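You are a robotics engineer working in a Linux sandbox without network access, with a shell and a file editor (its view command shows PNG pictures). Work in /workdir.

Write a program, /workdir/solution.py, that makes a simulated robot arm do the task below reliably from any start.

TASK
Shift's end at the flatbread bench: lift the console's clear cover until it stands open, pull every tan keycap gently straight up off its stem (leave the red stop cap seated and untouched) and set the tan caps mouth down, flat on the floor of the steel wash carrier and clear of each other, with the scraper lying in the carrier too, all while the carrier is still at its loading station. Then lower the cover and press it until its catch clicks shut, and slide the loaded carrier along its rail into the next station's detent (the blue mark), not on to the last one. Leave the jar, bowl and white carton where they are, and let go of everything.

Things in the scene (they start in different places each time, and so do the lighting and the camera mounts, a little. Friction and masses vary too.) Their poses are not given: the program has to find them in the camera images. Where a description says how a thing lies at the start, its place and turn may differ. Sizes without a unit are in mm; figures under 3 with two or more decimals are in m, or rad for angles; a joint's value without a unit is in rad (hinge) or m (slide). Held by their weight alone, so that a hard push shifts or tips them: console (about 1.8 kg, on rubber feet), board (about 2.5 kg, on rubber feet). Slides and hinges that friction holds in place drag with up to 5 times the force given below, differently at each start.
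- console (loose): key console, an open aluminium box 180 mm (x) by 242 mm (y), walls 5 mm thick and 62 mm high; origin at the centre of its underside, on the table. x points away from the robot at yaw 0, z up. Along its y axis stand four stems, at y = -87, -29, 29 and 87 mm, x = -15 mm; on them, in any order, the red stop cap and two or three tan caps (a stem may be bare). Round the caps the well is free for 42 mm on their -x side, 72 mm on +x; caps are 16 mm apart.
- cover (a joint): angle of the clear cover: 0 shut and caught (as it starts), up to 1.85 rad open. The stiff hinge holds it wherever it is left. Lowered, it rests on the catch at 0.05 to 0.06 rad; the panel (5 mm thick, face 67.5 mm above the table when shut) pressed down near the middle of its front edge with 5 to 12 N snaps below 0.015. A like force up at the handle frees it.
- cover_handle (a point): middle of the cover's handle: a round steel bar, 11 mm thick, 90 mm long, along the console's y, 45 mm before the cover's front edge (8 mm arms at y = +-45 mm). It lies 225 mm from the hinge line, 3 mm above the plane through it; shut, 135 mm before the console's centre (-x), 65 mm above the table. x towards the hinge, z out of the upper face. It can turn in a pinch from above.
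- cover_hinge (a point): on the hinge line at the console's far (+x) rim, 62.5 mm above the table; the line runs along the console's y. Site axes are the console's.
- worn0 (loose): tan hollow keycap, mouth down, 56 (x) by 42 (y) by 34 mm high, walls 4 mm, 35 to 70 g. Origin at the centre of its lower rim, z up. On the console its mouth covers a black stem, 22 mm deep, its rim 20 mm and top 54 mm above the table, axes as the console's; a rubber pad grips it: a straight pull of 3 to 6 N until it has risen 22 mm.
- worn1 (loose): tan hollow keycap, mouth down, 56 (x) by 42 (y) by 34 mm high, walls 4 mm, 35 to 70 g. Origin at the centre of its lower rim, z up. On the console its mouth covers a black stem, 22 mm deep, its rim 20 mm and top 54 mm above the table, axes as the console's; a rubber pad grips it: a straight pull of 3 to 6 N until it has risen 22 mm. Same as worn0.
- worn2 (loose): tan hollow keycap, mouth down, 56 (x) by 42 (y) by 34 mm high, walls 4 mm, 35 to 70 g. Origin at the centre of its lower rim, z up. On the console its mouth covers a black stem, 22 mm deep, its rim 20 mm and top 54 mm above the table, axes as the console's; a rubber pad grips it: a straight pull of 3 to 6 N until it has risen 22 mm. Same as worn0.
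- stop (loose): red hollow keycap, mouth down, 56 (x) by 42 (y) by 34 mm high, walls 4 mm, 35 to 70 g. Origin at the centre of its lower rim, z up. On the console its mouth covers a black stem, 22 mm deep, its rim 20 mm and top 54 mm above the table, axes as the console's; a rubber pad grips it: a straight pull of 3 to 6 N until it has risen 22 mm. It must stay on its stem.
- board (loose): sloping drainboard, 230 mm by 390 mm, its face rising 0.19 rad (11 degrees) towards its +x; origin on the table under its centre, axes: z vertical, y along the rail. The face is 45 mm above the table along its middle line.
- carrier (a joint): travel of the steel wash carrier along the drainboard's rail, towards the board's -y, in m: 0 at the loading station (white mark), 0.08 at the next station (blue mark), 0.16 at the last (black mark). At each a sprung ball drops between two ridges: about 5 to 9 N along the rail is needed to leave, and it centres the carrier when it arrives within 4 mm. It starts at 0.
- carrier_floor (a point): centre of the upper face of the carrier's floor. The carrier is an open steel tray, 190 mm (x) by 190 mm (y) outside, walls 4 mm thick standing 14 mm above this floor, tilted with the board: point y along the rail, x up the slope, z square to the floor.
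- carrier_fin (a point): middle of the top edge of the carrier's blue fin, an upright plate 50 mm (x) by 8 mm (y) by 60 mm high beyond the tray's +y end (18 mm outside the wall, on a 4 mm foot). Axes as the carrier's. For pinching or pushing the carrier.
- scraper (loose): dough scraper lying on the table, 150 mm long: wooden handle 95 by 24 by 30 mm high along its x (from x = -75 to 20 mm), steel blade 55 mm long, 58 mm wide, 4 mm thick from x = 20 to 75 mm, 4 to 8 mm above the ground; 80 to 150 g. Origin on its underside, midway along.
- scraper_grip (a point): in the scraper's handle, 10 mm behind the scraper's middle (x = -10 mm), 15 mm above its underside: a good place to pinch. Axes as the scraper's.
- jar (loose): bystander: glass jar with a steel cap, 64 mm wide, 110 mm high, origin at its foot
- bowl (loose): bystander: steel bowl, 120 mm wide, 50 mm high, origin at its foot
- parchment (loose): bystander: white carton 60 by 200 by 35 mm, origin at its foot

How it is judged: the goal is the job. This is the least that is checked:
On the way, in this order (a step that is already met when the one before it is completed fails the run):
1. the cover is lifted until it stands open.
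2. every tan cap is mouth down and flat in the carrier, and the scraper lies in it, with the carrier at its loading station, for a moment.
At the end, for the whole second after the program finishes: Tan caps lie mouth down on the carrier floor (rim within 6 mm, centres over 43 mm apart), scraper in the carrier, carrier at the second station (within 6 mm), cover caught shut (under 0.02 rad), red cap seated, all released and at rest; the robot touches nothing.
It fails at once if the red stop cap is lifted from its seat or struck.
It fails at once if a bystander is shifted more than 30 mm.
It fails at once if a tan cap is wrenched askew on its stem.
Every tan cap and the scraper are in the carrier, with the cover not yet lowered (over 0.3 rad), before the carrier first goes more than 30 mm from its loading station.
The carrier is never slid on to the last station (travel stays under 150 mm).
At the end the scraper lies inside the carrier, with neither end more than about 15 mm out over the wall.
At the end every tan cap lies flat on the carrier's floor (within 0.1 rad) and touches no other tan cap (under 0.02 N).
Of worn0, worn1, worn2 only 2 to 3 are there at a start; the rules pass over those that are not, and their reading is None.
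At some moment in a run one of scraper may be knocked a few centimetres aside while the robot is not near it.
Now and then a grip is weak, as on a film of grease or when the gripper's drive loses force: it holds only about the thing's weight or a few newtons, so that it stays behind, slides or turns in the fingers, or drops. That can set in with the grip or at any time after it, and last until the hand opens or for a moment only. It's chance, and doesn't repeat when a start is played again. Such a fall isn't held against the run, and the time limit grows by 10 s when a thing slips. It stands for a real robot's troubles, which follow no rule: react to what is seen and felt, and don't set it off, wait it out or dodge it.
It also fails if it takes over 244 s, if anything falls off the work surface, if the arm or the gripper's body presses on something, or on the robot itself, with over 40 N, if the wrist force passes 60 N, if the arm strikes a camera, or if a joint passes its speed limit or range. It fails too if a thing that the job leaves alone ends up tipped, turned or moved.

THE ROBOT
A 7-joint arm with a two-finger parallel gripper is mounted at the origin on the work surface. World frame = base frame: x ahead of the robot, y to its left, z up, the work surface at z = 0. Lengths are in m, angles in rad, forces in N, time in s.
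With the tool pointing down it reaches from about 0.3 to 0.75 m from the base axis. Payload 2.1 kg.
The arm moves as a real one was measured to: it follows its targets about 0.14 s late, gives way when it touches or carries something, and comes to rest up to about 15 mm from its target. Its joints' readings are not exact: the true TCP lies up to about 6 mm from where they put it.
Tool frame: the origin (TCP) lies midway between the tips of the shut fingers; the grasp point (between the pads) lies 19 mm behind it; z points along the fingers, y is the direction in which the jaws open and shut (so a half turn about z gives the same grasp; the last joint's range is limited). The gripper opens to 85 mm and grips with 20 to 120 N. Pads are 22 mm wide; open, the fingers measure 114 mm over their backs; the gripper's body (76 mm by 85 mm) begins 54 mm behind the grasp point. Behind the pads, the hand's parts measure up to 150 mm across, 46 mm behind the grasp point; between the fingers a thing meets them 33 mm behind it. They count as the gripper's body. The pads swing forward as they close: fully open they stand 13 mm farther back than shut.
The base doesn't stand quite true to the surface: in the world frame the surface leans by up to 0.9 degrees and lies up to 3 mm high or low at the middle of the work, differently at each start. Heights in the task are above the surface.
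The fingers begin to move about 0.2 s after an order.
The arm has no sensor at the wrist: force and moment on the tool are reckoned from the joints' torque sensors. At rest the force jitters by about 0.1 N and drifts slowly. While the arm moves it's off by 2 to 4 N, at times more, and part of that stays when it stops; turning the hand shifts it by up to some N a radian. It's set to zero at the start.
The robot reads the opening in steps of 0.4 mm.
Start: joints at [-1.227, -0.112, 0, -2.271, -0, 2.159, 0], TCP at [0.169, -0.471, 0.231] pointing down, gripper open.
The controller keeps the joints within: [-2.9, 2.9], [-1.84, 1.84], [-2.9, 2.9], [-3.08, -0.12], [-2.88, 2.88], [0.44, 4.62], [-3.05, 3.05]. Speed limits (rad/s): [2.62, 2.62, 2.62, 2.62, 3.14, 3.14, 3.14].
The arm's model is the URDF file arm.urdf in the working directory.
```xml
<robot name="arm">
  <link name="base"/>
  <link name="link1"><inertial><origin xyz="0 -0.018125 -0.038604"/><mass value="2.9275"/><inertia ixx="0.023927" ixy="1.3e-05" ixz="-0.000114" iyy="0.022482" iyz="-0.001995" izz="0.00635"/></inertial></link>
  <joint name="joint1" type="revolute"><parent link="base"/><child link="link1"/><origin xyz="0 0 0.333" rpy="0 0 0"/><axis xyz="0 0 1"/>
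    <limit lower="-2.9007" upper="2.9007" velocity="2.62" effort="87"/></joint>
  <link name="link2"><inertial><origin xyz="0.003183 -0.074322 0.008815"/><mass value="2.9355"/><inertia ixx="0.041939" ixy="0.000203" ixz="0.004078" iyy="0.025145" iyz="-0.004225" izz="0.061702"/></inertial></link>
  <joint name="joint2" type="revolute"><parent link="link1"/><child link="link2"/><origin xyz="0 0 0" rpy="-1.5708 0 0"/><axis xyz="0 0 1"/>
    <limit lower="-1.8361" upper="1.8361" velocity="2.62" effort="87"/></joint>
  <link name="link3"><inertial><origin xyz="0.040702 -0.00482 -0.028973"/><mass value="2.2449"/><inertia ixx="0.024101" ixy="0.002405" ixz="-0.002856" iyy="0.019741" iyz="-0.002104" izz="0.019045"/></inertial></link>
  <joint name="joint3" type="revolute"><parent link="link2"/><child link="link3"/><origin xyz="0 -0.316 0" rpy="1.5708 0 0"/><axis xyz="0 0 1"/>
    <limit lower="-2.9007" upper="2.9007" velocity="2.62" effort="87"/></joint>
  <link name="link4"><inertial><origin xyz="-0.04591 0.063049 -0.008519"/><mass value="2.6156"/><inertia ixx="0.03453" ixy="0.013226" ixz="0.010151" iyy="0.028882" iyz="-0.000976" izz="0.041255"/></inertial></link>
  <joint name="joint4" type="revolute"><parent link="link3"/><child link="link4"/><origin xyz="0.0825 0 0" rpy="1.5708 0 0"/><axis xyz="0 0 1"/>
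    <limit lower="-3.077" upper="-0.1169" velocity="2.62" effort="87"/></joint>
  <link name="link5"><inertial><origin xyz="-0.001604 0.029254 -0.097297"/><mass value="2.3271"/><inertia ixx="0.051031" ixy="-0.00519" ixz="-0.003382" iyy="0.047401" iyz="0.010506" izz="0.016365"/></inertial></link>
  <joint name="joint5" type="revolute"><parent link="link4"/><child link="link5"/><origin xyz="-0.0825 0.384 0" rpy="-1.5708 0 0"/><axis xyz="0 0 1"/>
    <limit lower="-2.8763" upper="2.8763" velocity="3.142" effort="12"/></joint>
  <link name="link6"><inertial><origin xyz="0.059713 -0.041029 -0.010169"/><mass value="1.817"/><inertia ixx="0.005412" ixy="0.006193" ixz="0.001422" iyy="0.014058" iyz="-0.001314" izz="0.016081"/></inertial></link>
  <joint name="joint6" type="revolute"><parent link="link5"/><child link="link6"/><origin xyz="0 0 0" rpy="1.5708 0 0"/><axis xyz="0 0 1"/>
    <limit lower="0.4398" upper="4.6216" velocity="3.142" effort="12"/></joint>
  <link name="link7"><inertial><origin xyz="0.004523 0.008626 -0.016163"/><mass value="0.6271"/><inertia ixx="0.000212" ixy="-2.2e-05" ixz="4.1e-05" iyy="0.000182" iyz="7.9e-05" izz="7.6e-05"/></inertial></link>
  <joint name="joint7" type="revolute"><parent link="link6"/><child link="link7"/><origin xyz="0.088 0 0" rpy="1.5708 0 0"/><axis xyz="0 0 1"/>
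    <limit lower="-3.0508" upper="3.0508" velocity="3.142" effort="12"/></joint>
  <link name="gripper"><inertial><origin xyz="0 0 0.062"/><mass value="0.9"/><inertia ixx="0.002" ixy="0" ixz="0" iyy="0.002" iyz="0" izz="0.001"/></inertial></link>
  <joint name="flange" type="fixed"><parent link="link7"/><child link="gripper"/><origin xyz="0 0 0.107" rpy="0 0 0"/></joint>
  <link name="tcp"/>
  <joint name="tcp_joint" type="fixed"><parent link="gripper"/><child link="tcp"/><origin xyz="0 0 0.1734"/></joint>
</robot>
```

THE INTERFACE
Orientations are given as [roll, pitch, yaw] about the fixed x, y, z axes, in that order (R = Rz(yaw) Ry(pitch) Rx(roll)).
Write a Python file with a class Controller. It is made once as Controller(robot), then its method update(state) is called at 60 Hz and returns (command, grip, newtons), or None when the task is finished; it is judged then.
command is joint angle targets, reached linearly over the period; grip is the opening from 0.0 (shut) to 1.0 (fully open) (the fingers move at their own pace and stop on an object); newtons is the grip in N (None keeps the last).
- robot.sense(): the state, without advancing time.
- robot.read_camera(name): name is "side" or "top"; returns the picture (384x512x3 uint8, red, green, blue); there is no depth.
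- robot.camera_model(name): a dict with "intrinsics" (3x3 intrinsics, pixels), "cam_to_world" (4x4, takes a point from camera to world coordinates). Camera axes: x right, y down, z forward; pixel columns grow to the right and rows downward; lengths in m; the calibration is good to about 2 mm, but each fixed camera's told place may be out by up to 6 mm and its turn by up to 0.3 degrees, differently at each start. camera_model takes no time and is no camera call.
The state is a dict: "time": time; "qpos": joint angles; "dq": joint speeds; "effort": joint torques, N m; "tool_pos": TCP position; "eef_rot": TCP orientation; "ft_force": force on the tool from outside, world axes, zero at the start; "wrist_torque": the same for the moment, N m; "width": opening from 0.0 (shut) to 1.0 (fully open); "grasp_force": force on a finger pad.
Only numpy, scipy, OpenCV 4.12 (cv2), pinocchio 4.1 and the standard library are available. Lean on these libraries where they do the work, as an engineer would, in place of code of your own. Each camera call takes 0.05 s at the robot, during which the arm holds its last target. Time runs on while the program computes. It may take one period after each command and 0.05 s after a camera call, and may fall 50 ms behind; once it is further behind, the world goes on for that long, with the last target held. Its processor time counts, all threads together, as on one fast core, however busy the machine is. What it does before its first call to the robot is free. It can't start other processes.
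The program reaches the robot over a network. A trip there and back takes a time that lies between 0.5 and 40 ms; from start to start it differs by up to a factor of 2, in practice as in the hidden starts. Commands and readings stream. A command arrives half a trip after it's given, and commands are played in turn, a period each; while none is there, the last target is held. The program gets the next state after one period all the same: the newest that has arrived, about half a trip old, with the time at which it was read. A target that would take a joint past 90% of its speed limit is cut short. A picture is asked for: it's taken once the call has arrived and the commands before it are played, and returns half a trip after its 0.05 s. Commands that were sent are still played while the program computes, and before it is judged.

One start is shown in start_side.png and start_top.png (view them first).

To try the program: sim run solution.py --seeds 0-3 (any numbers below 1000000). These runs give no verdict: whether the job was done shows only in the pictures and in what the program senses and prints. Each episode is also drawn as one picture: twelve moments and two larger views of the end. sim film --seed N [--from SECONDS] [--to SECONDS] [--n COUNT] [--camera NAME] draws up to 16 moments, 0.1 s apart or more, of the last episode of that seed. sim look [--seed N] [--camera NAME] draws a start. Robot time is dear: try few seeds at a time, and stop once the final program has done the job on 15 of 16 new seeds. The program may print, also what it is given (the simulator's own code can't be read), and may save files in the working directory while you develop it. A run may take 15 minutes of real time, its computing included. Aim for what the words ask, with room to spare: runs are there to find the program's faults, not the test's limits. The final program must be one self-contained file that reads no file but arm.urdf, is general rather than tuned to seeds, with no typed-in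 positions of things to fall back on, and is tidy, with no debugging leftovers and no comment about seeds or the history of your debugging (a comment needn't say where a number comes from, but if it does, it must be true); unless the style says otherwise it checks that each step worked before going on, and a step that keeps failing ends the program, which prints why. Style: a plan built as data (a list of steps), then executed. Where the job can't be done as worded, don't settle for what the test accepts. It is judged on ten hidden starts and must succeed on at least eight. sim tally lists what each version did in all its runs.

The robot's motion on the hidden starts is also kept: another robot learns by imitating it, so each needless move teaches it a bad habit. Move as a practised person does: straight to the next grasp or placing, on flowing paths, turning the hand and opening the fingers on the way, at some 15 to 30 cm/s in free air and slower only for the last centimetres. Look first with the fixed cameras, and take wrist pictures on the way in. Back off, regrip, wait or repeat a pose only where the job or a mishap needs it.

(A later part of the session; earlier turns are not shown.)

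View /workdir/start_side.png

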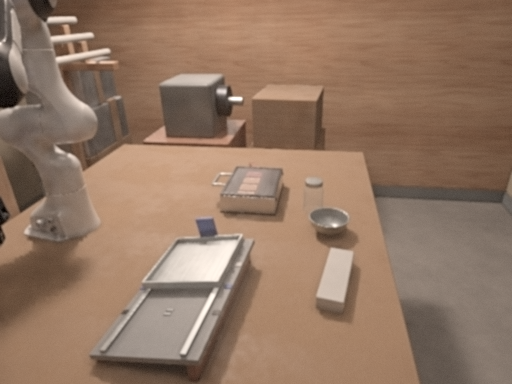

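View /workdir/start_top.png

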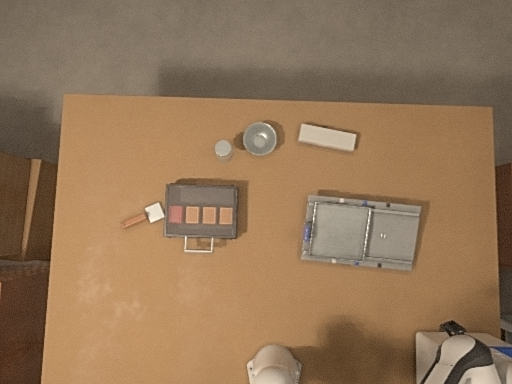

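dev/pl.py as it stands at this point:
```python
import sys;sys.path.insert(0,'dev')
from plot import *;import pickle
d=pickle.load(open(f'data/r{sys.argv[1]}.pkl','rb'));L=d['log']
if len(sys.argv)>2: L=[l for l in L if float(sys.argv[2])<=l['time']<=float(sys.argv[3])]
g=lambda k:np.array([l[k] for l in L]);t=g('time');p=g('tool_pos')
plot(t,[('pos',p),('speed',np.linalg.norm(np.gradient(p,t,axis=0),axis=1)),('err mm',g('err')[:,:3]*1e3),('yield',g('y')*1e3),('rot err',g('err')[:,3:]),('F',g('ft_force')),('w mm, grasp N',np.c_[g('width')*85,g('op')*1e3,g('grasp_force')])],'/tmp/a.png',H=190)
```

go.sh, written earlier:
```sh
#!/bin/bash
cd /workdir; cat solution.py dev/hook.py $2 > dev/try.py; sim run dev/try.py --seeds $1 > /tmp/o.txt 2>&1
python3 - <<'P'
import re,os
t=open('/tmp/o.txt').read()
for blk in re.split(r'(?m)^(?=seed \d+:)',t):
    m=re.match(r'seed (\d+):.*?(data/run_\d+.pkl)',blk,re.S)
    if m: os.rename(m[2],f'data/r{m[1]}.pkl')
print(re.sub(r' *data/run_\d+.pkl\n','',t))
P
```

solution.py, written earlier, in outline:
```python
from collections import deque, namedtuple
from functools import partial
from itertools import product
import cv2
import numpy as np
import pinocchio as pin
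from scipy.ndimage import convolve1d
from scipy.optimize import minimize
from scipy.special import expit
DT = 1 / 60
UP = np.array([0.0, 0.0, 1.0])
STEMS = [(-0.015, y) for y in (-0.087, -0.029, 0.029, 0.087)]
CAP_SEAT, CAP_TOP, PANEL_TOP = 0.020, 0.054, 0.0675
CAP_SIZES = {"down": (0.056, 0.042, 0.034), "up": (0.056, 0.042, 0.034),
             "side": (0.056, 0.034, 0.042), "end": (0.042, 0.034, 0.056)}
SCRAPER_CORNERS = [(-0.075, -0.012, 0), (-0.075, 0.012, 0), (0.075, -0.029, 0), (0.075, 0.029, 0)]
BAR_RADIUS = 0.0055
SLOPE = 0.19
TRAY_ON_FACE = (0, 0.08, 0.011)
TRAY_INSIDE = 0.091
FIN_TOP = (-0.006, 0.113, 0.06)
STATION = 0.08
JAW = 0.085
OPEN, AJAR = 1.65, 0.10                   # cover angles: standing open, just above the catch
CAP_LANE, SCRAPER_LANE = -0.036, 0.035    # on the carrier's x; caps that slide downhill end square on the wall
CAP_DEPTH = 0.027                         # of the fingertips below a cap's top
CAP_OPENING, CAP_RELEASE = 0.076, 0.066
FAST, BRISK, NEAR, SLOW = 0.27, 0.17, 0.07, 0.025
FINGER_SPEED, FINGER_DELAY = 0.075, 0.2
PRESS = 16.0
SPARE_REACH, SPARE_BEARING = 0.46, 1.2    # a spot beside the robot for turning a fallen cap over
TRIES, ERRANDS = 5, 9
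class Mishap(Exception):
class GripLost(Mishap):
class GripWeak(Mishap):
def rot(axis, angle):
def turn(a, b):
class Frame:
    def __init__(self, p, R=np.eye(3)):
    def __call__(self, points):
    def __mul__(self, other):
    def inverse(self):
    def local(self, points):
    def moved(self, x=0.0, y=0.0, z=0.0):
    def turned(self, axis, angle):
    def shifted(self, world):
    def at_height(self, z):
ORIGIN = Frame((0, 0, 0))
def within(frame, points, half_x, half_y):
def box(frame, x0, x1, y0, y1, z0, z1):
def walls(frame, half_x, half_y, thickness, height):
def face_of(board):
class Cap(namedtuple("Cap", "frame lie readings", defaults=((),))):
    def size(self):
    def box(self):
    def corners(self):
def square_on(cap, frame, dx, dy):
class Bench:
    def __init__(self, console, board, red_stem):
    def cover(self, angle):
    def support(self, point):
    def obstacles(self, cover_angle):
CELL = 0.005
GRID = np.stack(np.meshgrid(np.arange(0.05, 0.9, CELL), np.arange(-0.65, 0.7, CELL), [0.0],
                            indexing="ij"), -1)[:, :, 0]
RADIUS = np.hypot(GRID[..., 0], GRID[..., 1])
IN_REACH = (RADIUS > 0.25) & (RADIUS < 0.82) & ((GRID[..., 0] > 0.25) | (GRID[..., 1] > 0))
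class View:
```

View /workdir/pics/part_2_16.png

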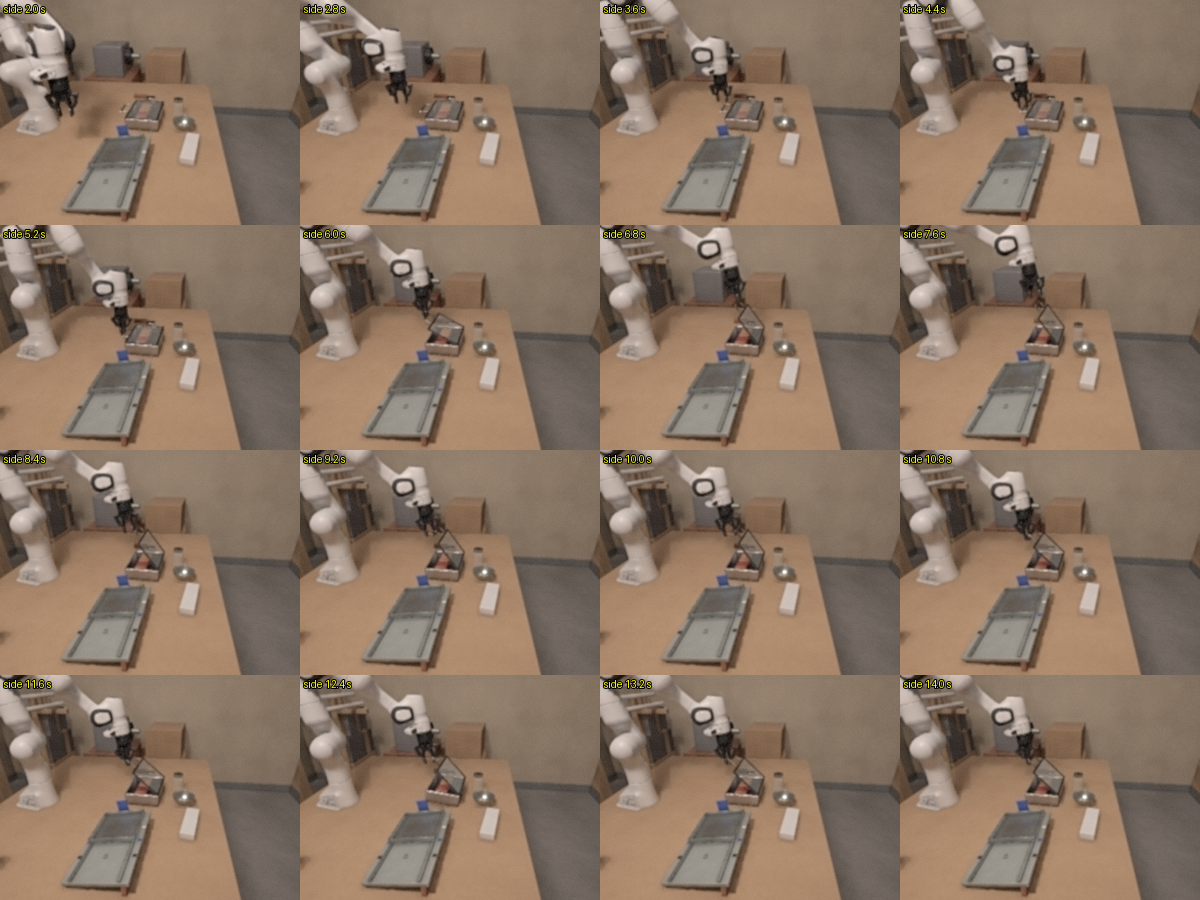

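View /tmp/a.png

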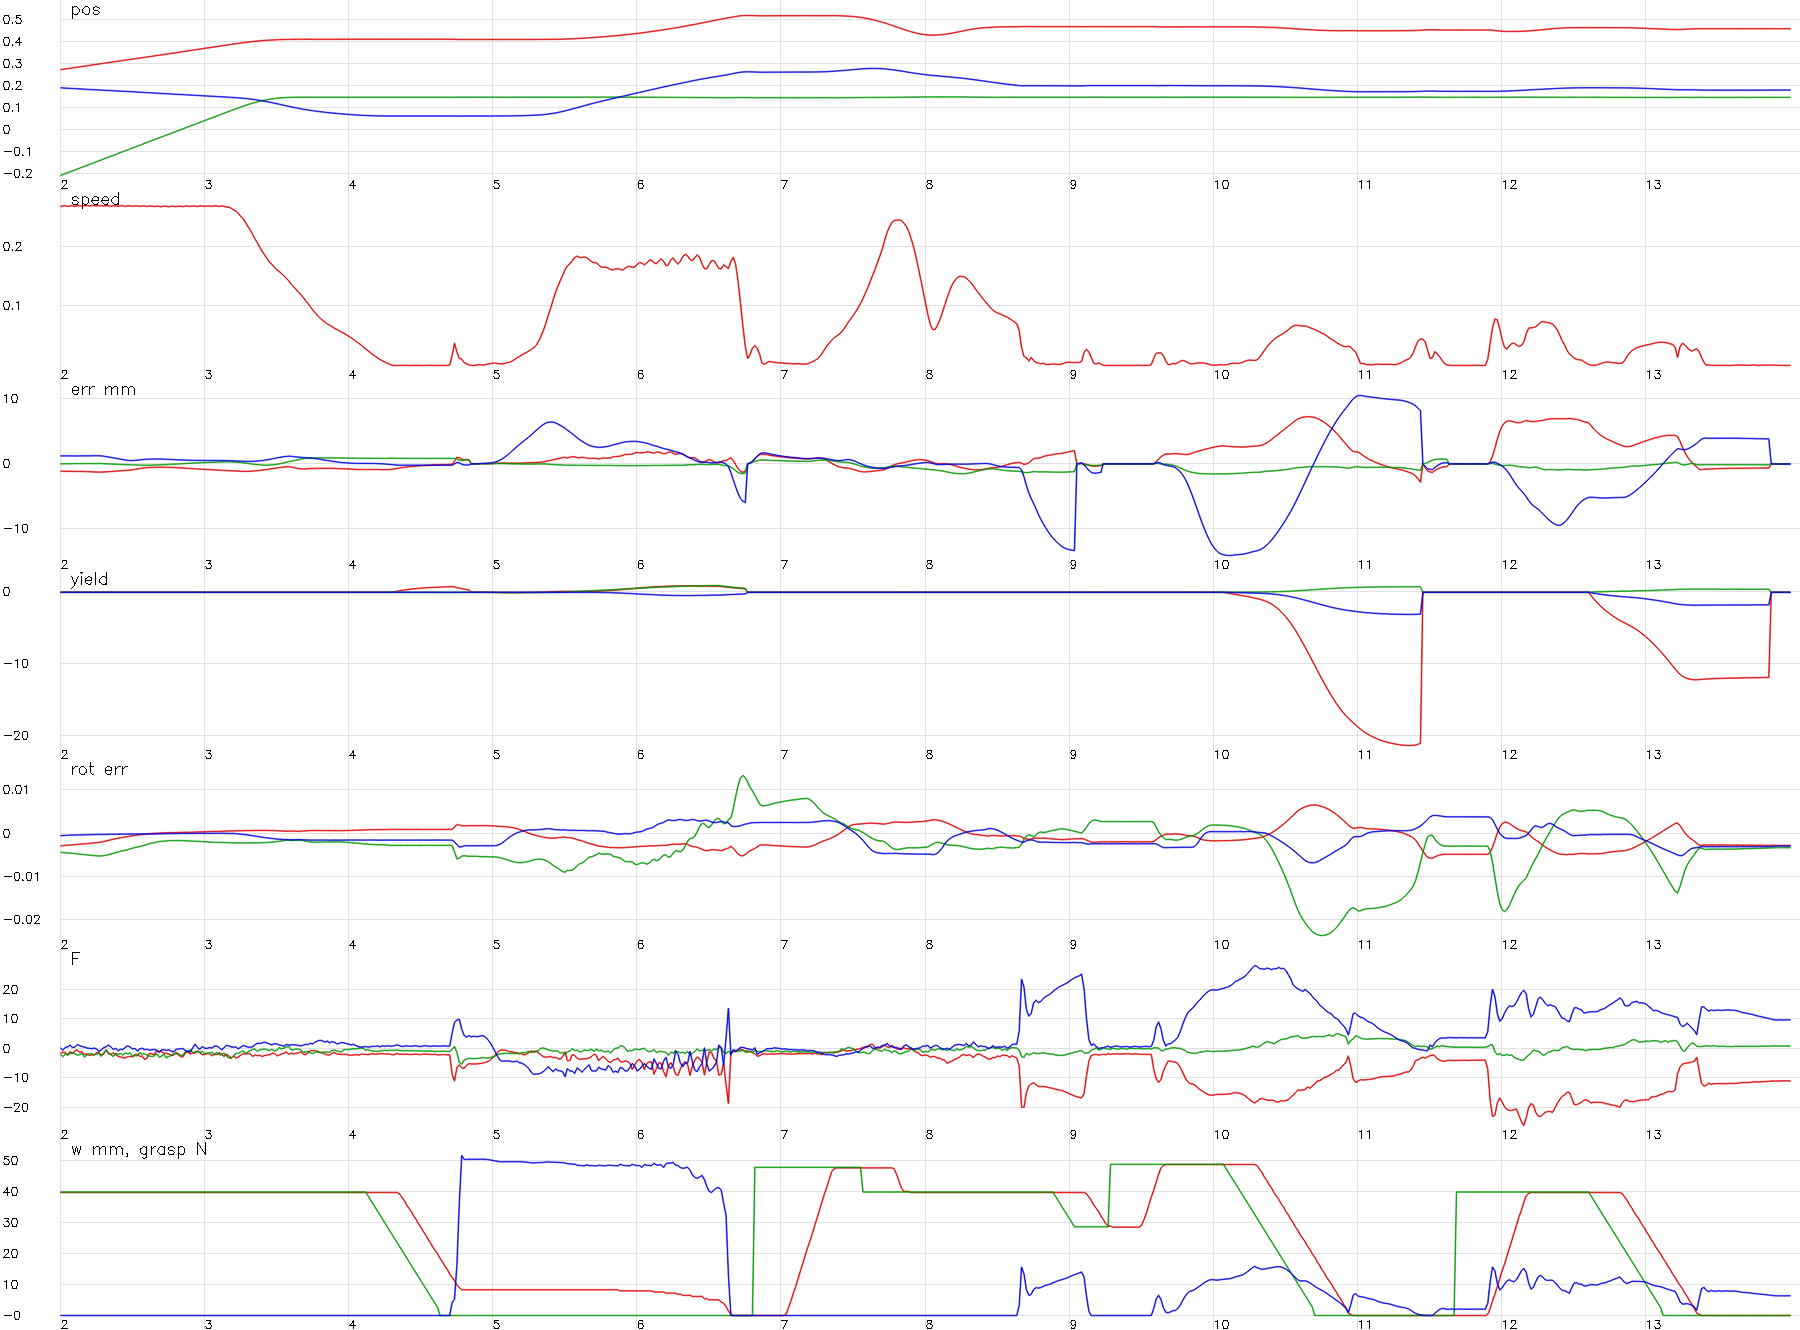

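```bash
cd /workdir && ls data | tr '\n' ' '; cat > /tmp/c.py <<'E'
import sys;sys.path.insert(0,'.')
from solution import *;import pickle
T=[]
for s in (18,12,14,19):
  d=pickle.load(open(f'data/r{s}.pkl','rb'));v=View([d['pics'][0]['im']],d['cams']['top']);b=find_board(v);c,red,st=find_console(v,b);B=Bench(c,b,red)
  print(s,[(p['cam'],p['tag'],round(p['st']['time'],1)) for p in d['pics']], v.camera.p, np.array(d['cams']['side']['cam_to_world'])[:3,3])
  P=[p for p in d['pics'] if p['cam']=='top']
  for p in (P[0],P[2],P[-1]):
    o=np.array([150,90]);k=2.5;im=cv2.resize(p['im'][90:320,150:370,::-1],None,fx=k,fy=k,interpolation=cv2.INTER_CUBIC)
    for a in np.arange(0,1.86,.2):
      for y in (-.055,.055):
        q=v.project(B.cover(a)((-.225,y,.003))); cv2.circle(im,tuple((((q-o+.5)*k-.5)*16).astype(int)),20,(0,255,0),-1,cv2.LINE_AA,4)
    T.append(im)
cv2.imwrite('/tmp/b.png',np.vstack([np.hstack(T[r:r+3]) for r in range(0,9,3)]))
E
python3 /tmp/c.py
```

View /tmp/b.png

```text
motion.pkl r0.pkl r1.pkl r10.pkl r11.pkl r12.pkl r13.pkl r14.pkl r15.pkl r16.pkl r17.pkl r18.pkl r19.pkl r3.pkl r4.pkl r5.pkl r6.pkl r7.pkl r8.pkl r9.pkl run_1799221636843588669.pkl s0.pkl s1.pkl s10.pkl s11.pkl s12.pkl s13.pkl s14.pkl s15.pkl s16.pkl s17.pkl s18.pkl s19.pkl s2.pkl s20.pkl s21.pkl s22.pkl s23.pkl s3.pkl s4.pkl s5.pkl s6.pkl s7.pkl s8.pkl s9.pkl 18 [('top', 'look', 0.1), ('top', 'look', 0.1), ('side', 'look', 0.2), ('top', 'look', 11.3), ('top', 'look', 15.4), ('top', 'look', 20.8), ('top', 'look', 20.9), ('top', 'look', 21.0), ('top', 'look', 26.8), ('top', 'look', 26.9), ('top', 'look', 26.9), ('top', 'look', 36.4), ('top', 'look', 36.5), ('top', 'look', 36.5), ('top', 'look', 45.5), ('top', 'look', 45.5), ('top', 'look', 45.6)] [0.48769335 0.07362407 1.30472981] [ 0.71954093 -0.9211283   0.63261072]
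12 [('top', 'look', 0.1), ('top', 'look', 0.1), ('side', 'look', 0.2), ('top', 'look', 24.8), ('top', 'look', 24.9), ('top', 'look', 24.9), ('top', 'look', 38.4), ('top', 'look', 38.5), ('top', 'look', 38.5), ('top', 'look', 38.9), ('top', 'look', 43.2), ('top', 'look', 51.8)] [0.49014676 0.1101074  1.29423017] [ 0.71574422 -0.9062723   0.63966867]
14 [('top', 'look', 0.1), ('top', 'look', 0.1), ('side', 'look', 0.2), ('top', 'look', 31.3), ('top', 'look', 31.4), ('top', 'look', 31.4), ('top', 'look', 45.9), ('top', 'look', 46.0), ('top', 'look', 46.1), ('top', 'look', 58.9), ('top', 'look', 59.0), ('top', 'look', 59.1), ('top', 'look', 74.6), ('top', 'look', 74.7), ('top', 'look', 74.7), ('top', 'look', 88.3), ('top', 'look', 88.4), ('top', 'look', 88.5), ('top', 'look', 99.9), ('top', 'look', 99.9), ('top', 'look', 100.0), ('top', 'look', 100.4), ('top', 'look', 104.2), ('top', 'look', 112.7), ('top', 'look', 115.2), ('top', 'look', 115.3), ('top', 'look', 115.3)] [0.50548419 0.10104104 1.29763632] [ 0.72594754 -0.92933139  0.62219039]
19 [('top', 'look', 0.1), ('top', 'look', 0.1), ('side', 'look', 0.2), ('top', 'look', 37.0), ('top', 'look', 42.2), ('top', 'look', 46.2), ('top', 'look', 46.3), ('top', 'look', 46.4), ('top', 'look', 59.7), ('top', 'look', 59.8), ('top', 'look', 59.8), ('top', 'look', 72.7), ('top', 'look', 72.7), ('top', 'look', 72.8), ('top', 'look', 85.1), ('top', 'look', 85.1), ('top', 'look', 85.2), ('top', 'look', 96.8), ('top', 'look', 96.9), ('top', 'look', 96.9), ('top', 'look', 108.9), ('top', 'look', 109.0), ('top', 'look', 109.0), ('top', 'look', 121.2), ('top', 'look', 121.2), ('top', 'look', 121.3), ('top', 'look', 123.0), ('top', 'look', 123.1), ('top', 'look', 123.2), ('top', 'look', 124.8), ('top', 'look', 124.9), ('top', 'look', 125.0), ('top', 'look', 126.7), ('top', 'look', 126.8), ('top', 'look', 126.8)] [0.50582504 0.07661968 1.29910395] [ 0.7316742  -0.93447939  0.61590428]
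```

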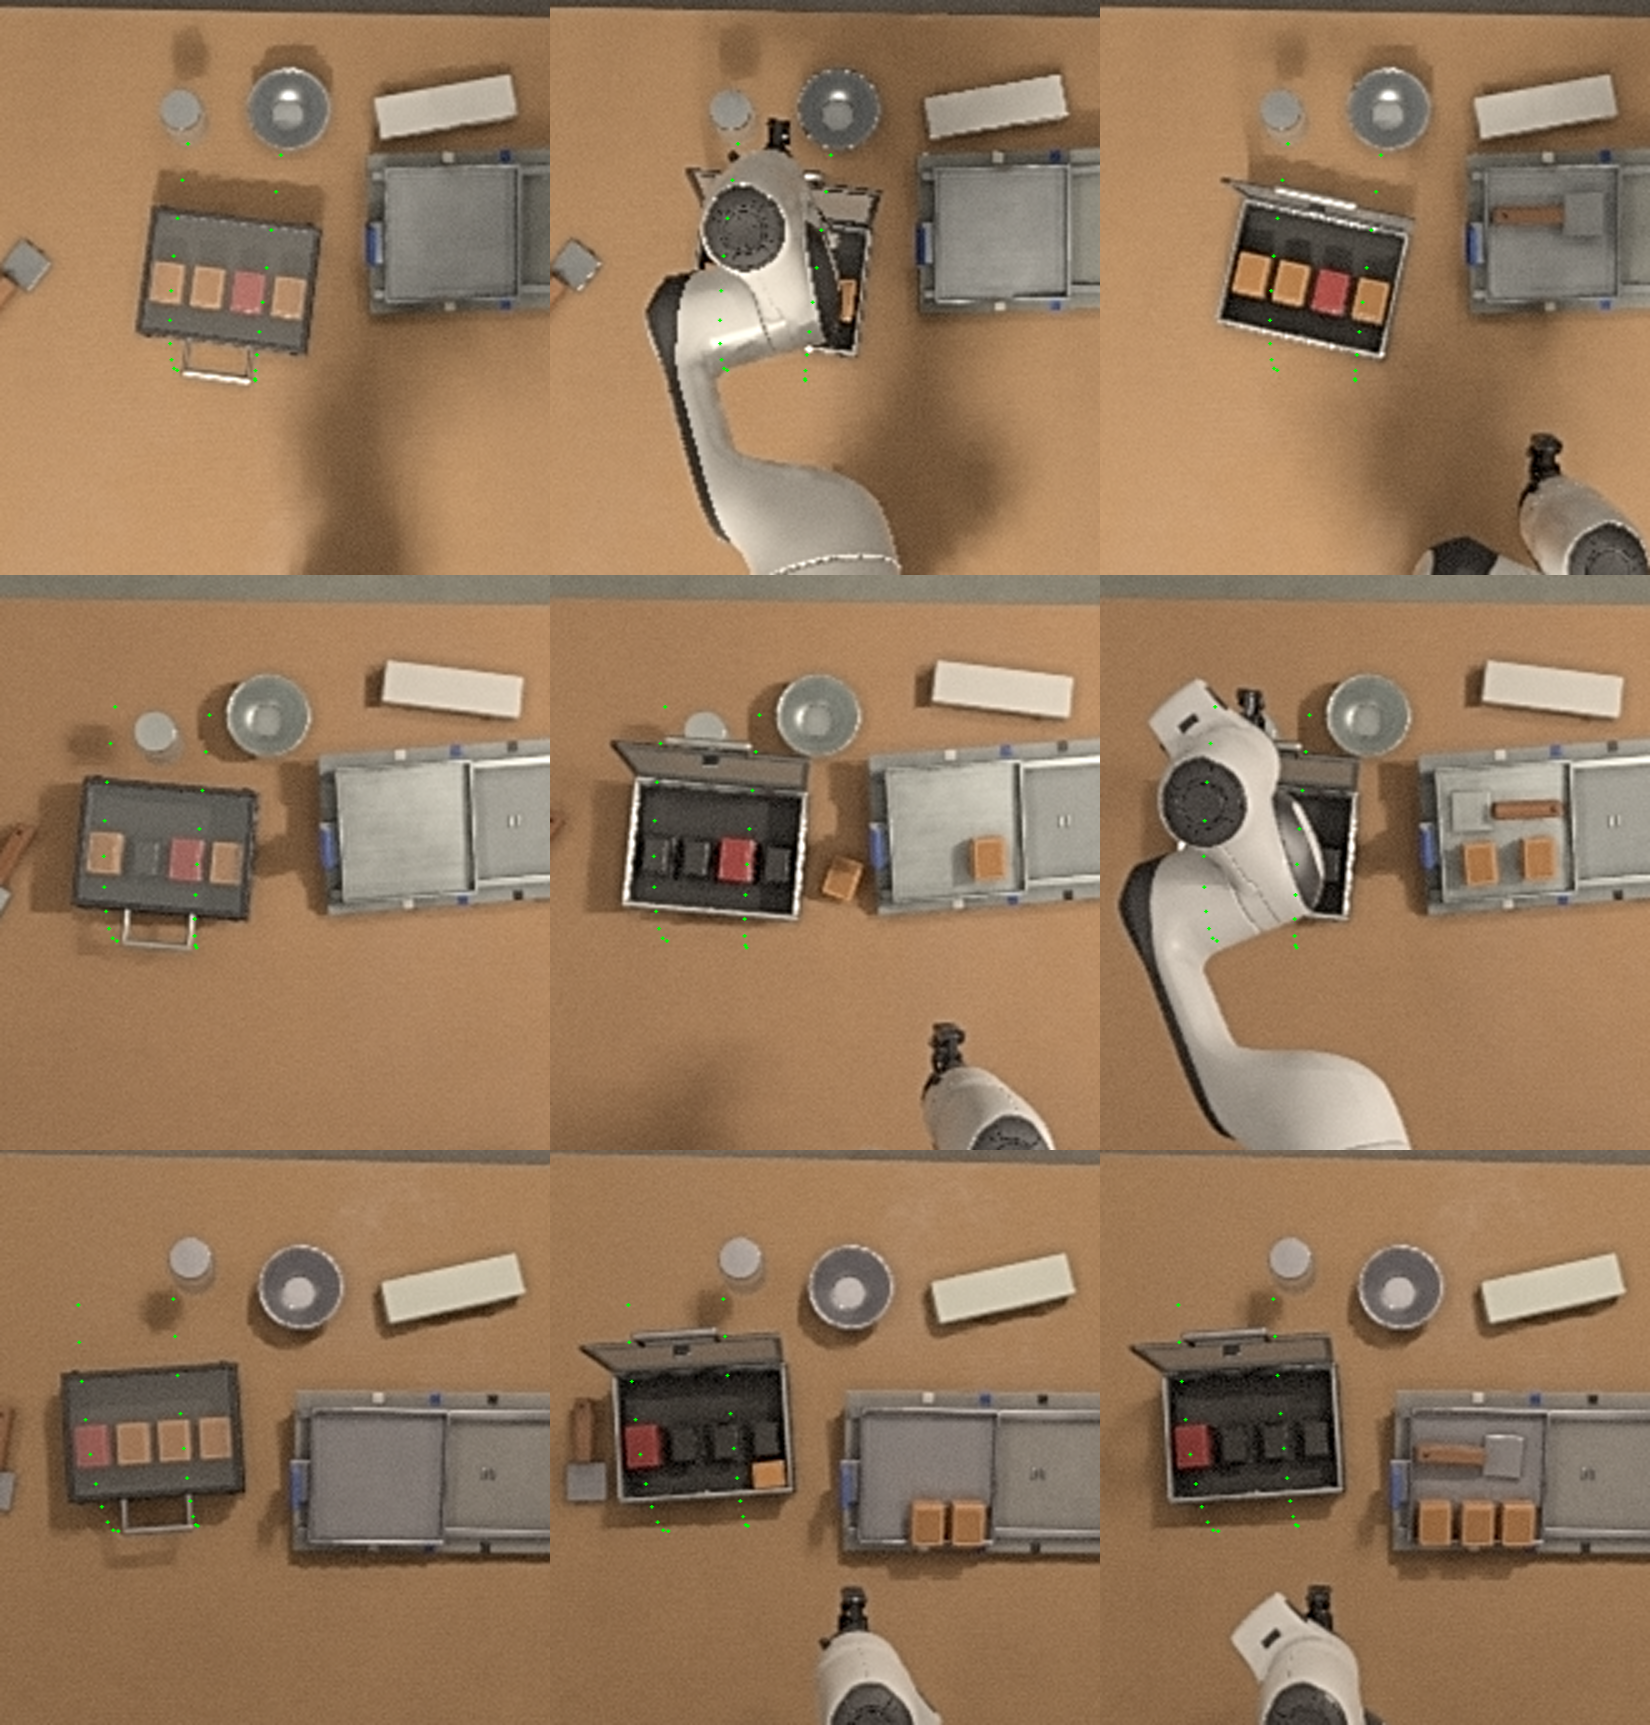

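```bash
cd /workdir && sim film --seed 18 --from 6 --to 13.5 --n 16 | tail -1; python3 dev/pl.py 18 4 15; cp pics/$(ls -t pics | head -1) /tmp/f.png
```

View /tmp/f.png

View /tmp/a.png

```text
picture: /workdir/pics/part_3_18.png
```

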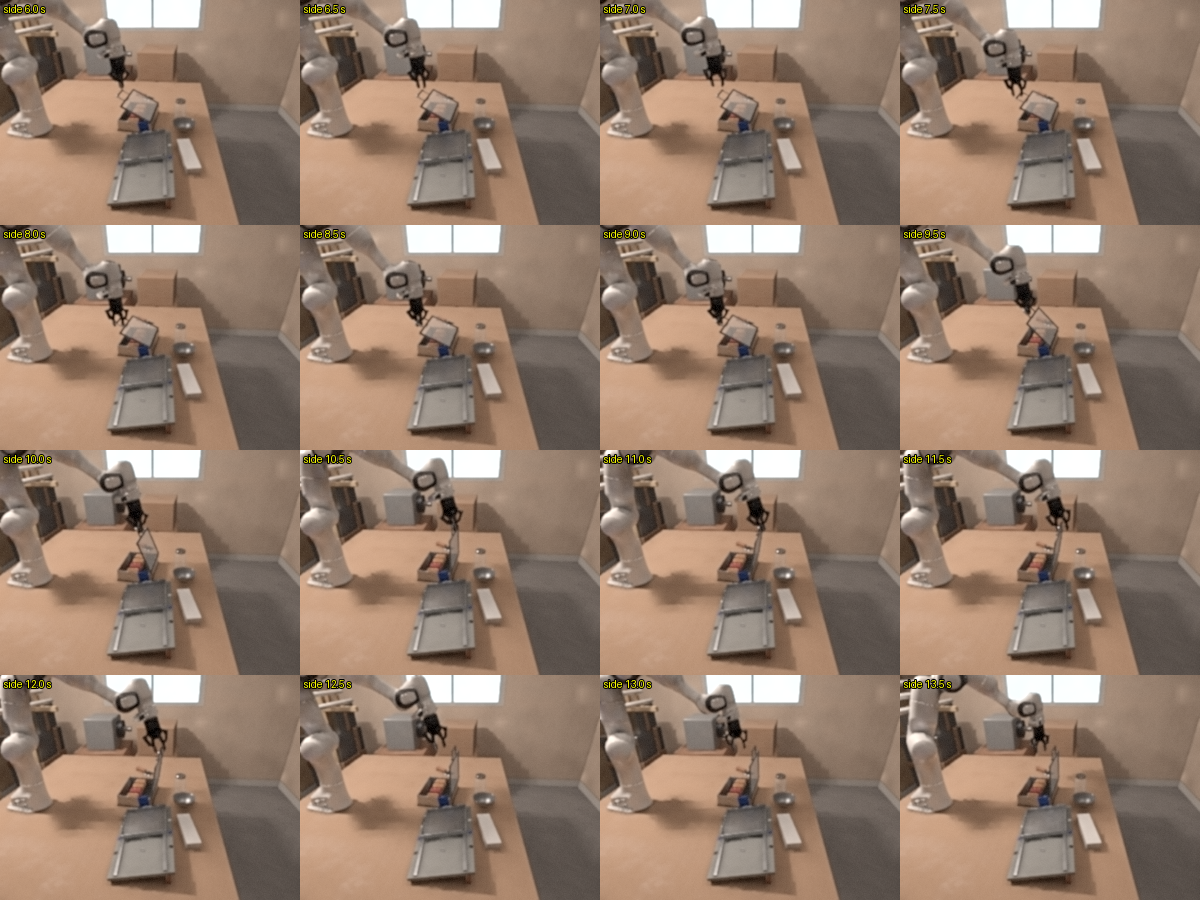

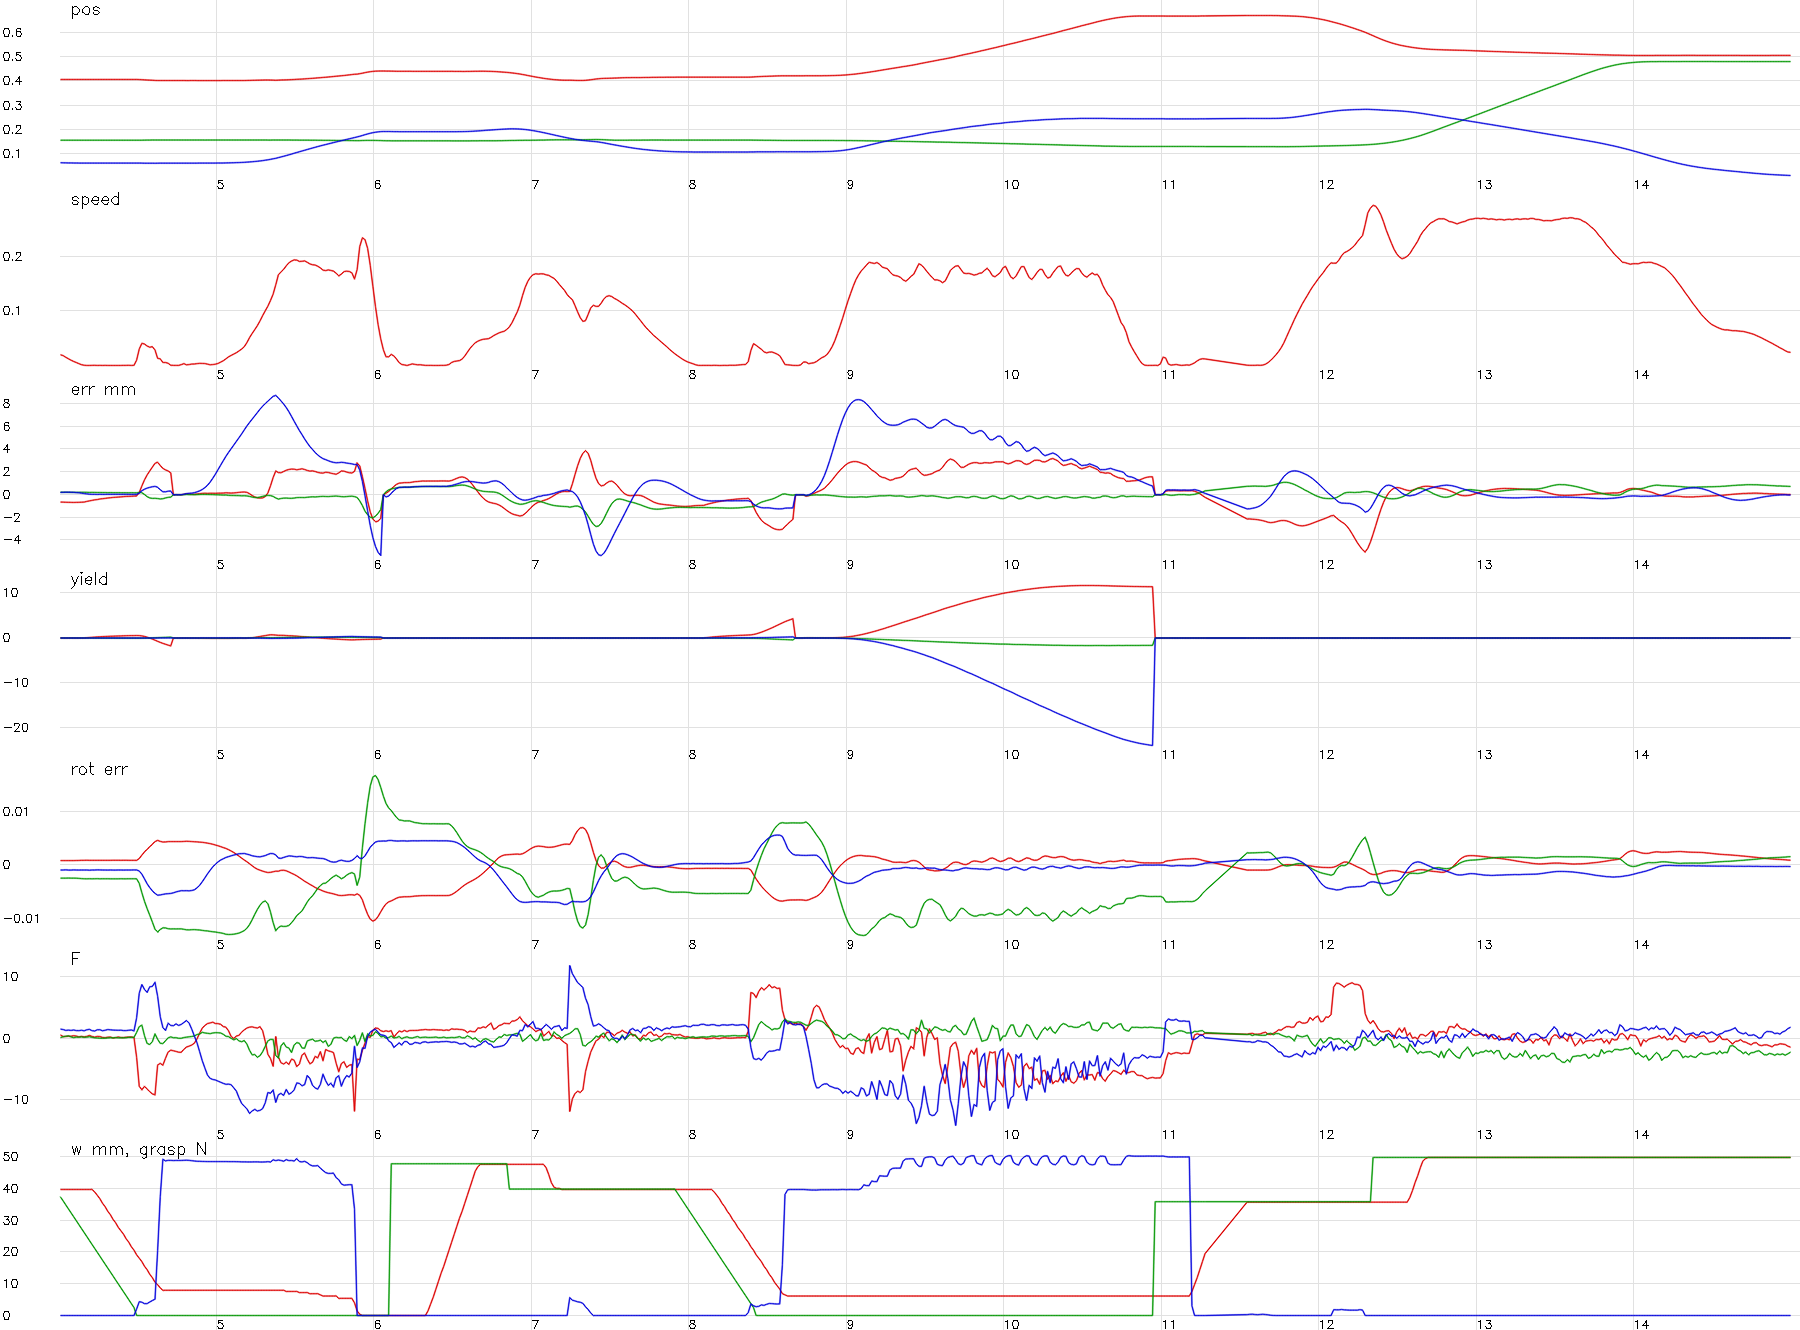

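```bash
cd /workdir && cat > dev/stages.py <<'E'
_C2 = Controller
class Controller(_C2):
    def make_plan(s): return [Step('stages', s.stages)]
    def stages(s):
        depth=.026
        grasp = yield from s.reach_handle(depth)
        s.note(0.0)
        yield from s.pinch(0.006, 0.015, 50, fixed=True)
        first = s.handle_pose(0, depth); sh=s.now.p-first.p
        half = ORIGIN.turned("z", np.pi * (first.R[:, 0] @ grasp.R[:, 0] < 0))
        A=[0,.08,.16,.3,.5,.7,.9,1.1,1.3,1.5,1.7]
        for a0,a1 in zip(A,A[1:]):
            legs=[Leg((s.handle_pose(a, depth-BAR_RADIUS*a)*half).shifted(sh), .04 if a<.1 else BRISK, s.bench.cover(a).R[:, :2].T) for a in np.linspace(a0,a1,5)[1:]]
            yield from s.follow(legs, blend=.35)
            yield from s.hold(6, legs[-1].give)
            s.note(a1)
E
dev/go.sh 24-29 dev/stages.py | grep -v '^ *$' | cut -c1-150
cat > /tmp/c.py <<'E'
import sys;sys.path.insert(0,'.')
from solution import *;import pickle
T=[]
for s in (24,25,26,27):
  d=pickle.load(open(f'data/r{s}.pkl','rb'));v=View([d['pics'][0]['im']],d['cams']['top']);b=find_board(v);c,red,st=find_console(v,b);B=Bench(c,b,red)
  P=[p for p in d['pics'] if p['cam']=='side'];v=View([P[0]['im']],d['cams']['side'])
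  for p in (P[0],P[2],P[5],P[8],P[11]):
    a=0 if p['tag']=='look' else p['tag']
    o=(v.project(c((0,0,.13)))-(60,65)).astype(int);k=3;im=cv2.resize(p['im'][o[1]:o[1]+130,o[0]:o[0]+120,::-1],None,fx=k,fy=k,interpolation=cv2.INTER_CUBIC)
    for q in v.project(B.cover(a)([(x,y,.003) for x in (0,-.18) for y in (-.121,.121)])): cv2.circle(im,tuple((((q-o+.5)*k-.5)*16).astype(int)),24,(0,255,0),-1,cv2.LINE_AA,4)
    T.append(im)
cv2.imwrite('/tmp/b.png',np.vstack([np.hstack(T[r:r+5]) for r in range(0,20,5)]))
E
python3 /tmp/c.py
```

View /tmp/b.png

```text
seed 24: ran (13.95 s, 0.33 s of it while the program computed)
  peaks (forces smoothed over 0.04 s; joint_speed as a share of its limit): {'wrist_N': 11.11, 'joint_speed': 0.32}
  printed:
       0.0 s  stages
      12.5 s  the job is done
seed 25: ran (14.14 s, 0.63 s of it while the program computed)
  peaks (forces smoothed over 0.04 s; joint_speed as a share of its limit): {'wrist_N': 9.32, 'joint_speed': 0.29}
  printed:
       0.0 s  stages
      12.7 s  the job is done
seed 26: ran (13.98 s, 0.24 s of it while the program computed)
  peaks (forces smoothed over 0.04 s; joint_speed as a share of its limit): {'wrist_N': 7.39, 'joint_speed': 0.33}
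  printed:
       0.0 s  stages
      12.5 s  the job is done
seed 27: ran (15.02 s, 0.73 s of it while the program computed)
  peaks (forces smoothed over 0.04 s; joint_speed as a share of its limit): {'wrist_N': 12.44, 'joint_speed': 0.32}
  printed:
       0.0 s  stages
      13.4 s  the job is done
seed 28: ran (14.46 s, 0.44 s of it while the program computed)
  peaks (forces smoothed over 0.04 s; joint_speed as a share of its limit): {'wrist_N': 9.69, 'joint_speed': 0.34}
  printed:
       0.0 s  stages
      13.0 s  the job is done
seed 29: ran (14.28 s, 0.28 s of it while the program computed)
  peaks (forces smoothed over 0.04 s; joint_speed as a share of its limit): {'wrist_N': 11.81, 'joint_speed': 0.31}
  printed:
       0.0 s  stages
      12.8 s  the job is done
seed 24 drawn, picture: /workdir/pics/film_57_24.png
seed 25 drawn, picture: /workdir/pics/film_57_25.png
seed 26 drawn, picture: /workdir/pics/film_57_26.png
seed 27 drawn, picture: /workdir/pics/film_57_27.png
seed 28 drawn, picture: /workdir/pics/film_57_28.png
seed 29 drawn, picture: /workdir/pics/film_57_29.png
6 run
```

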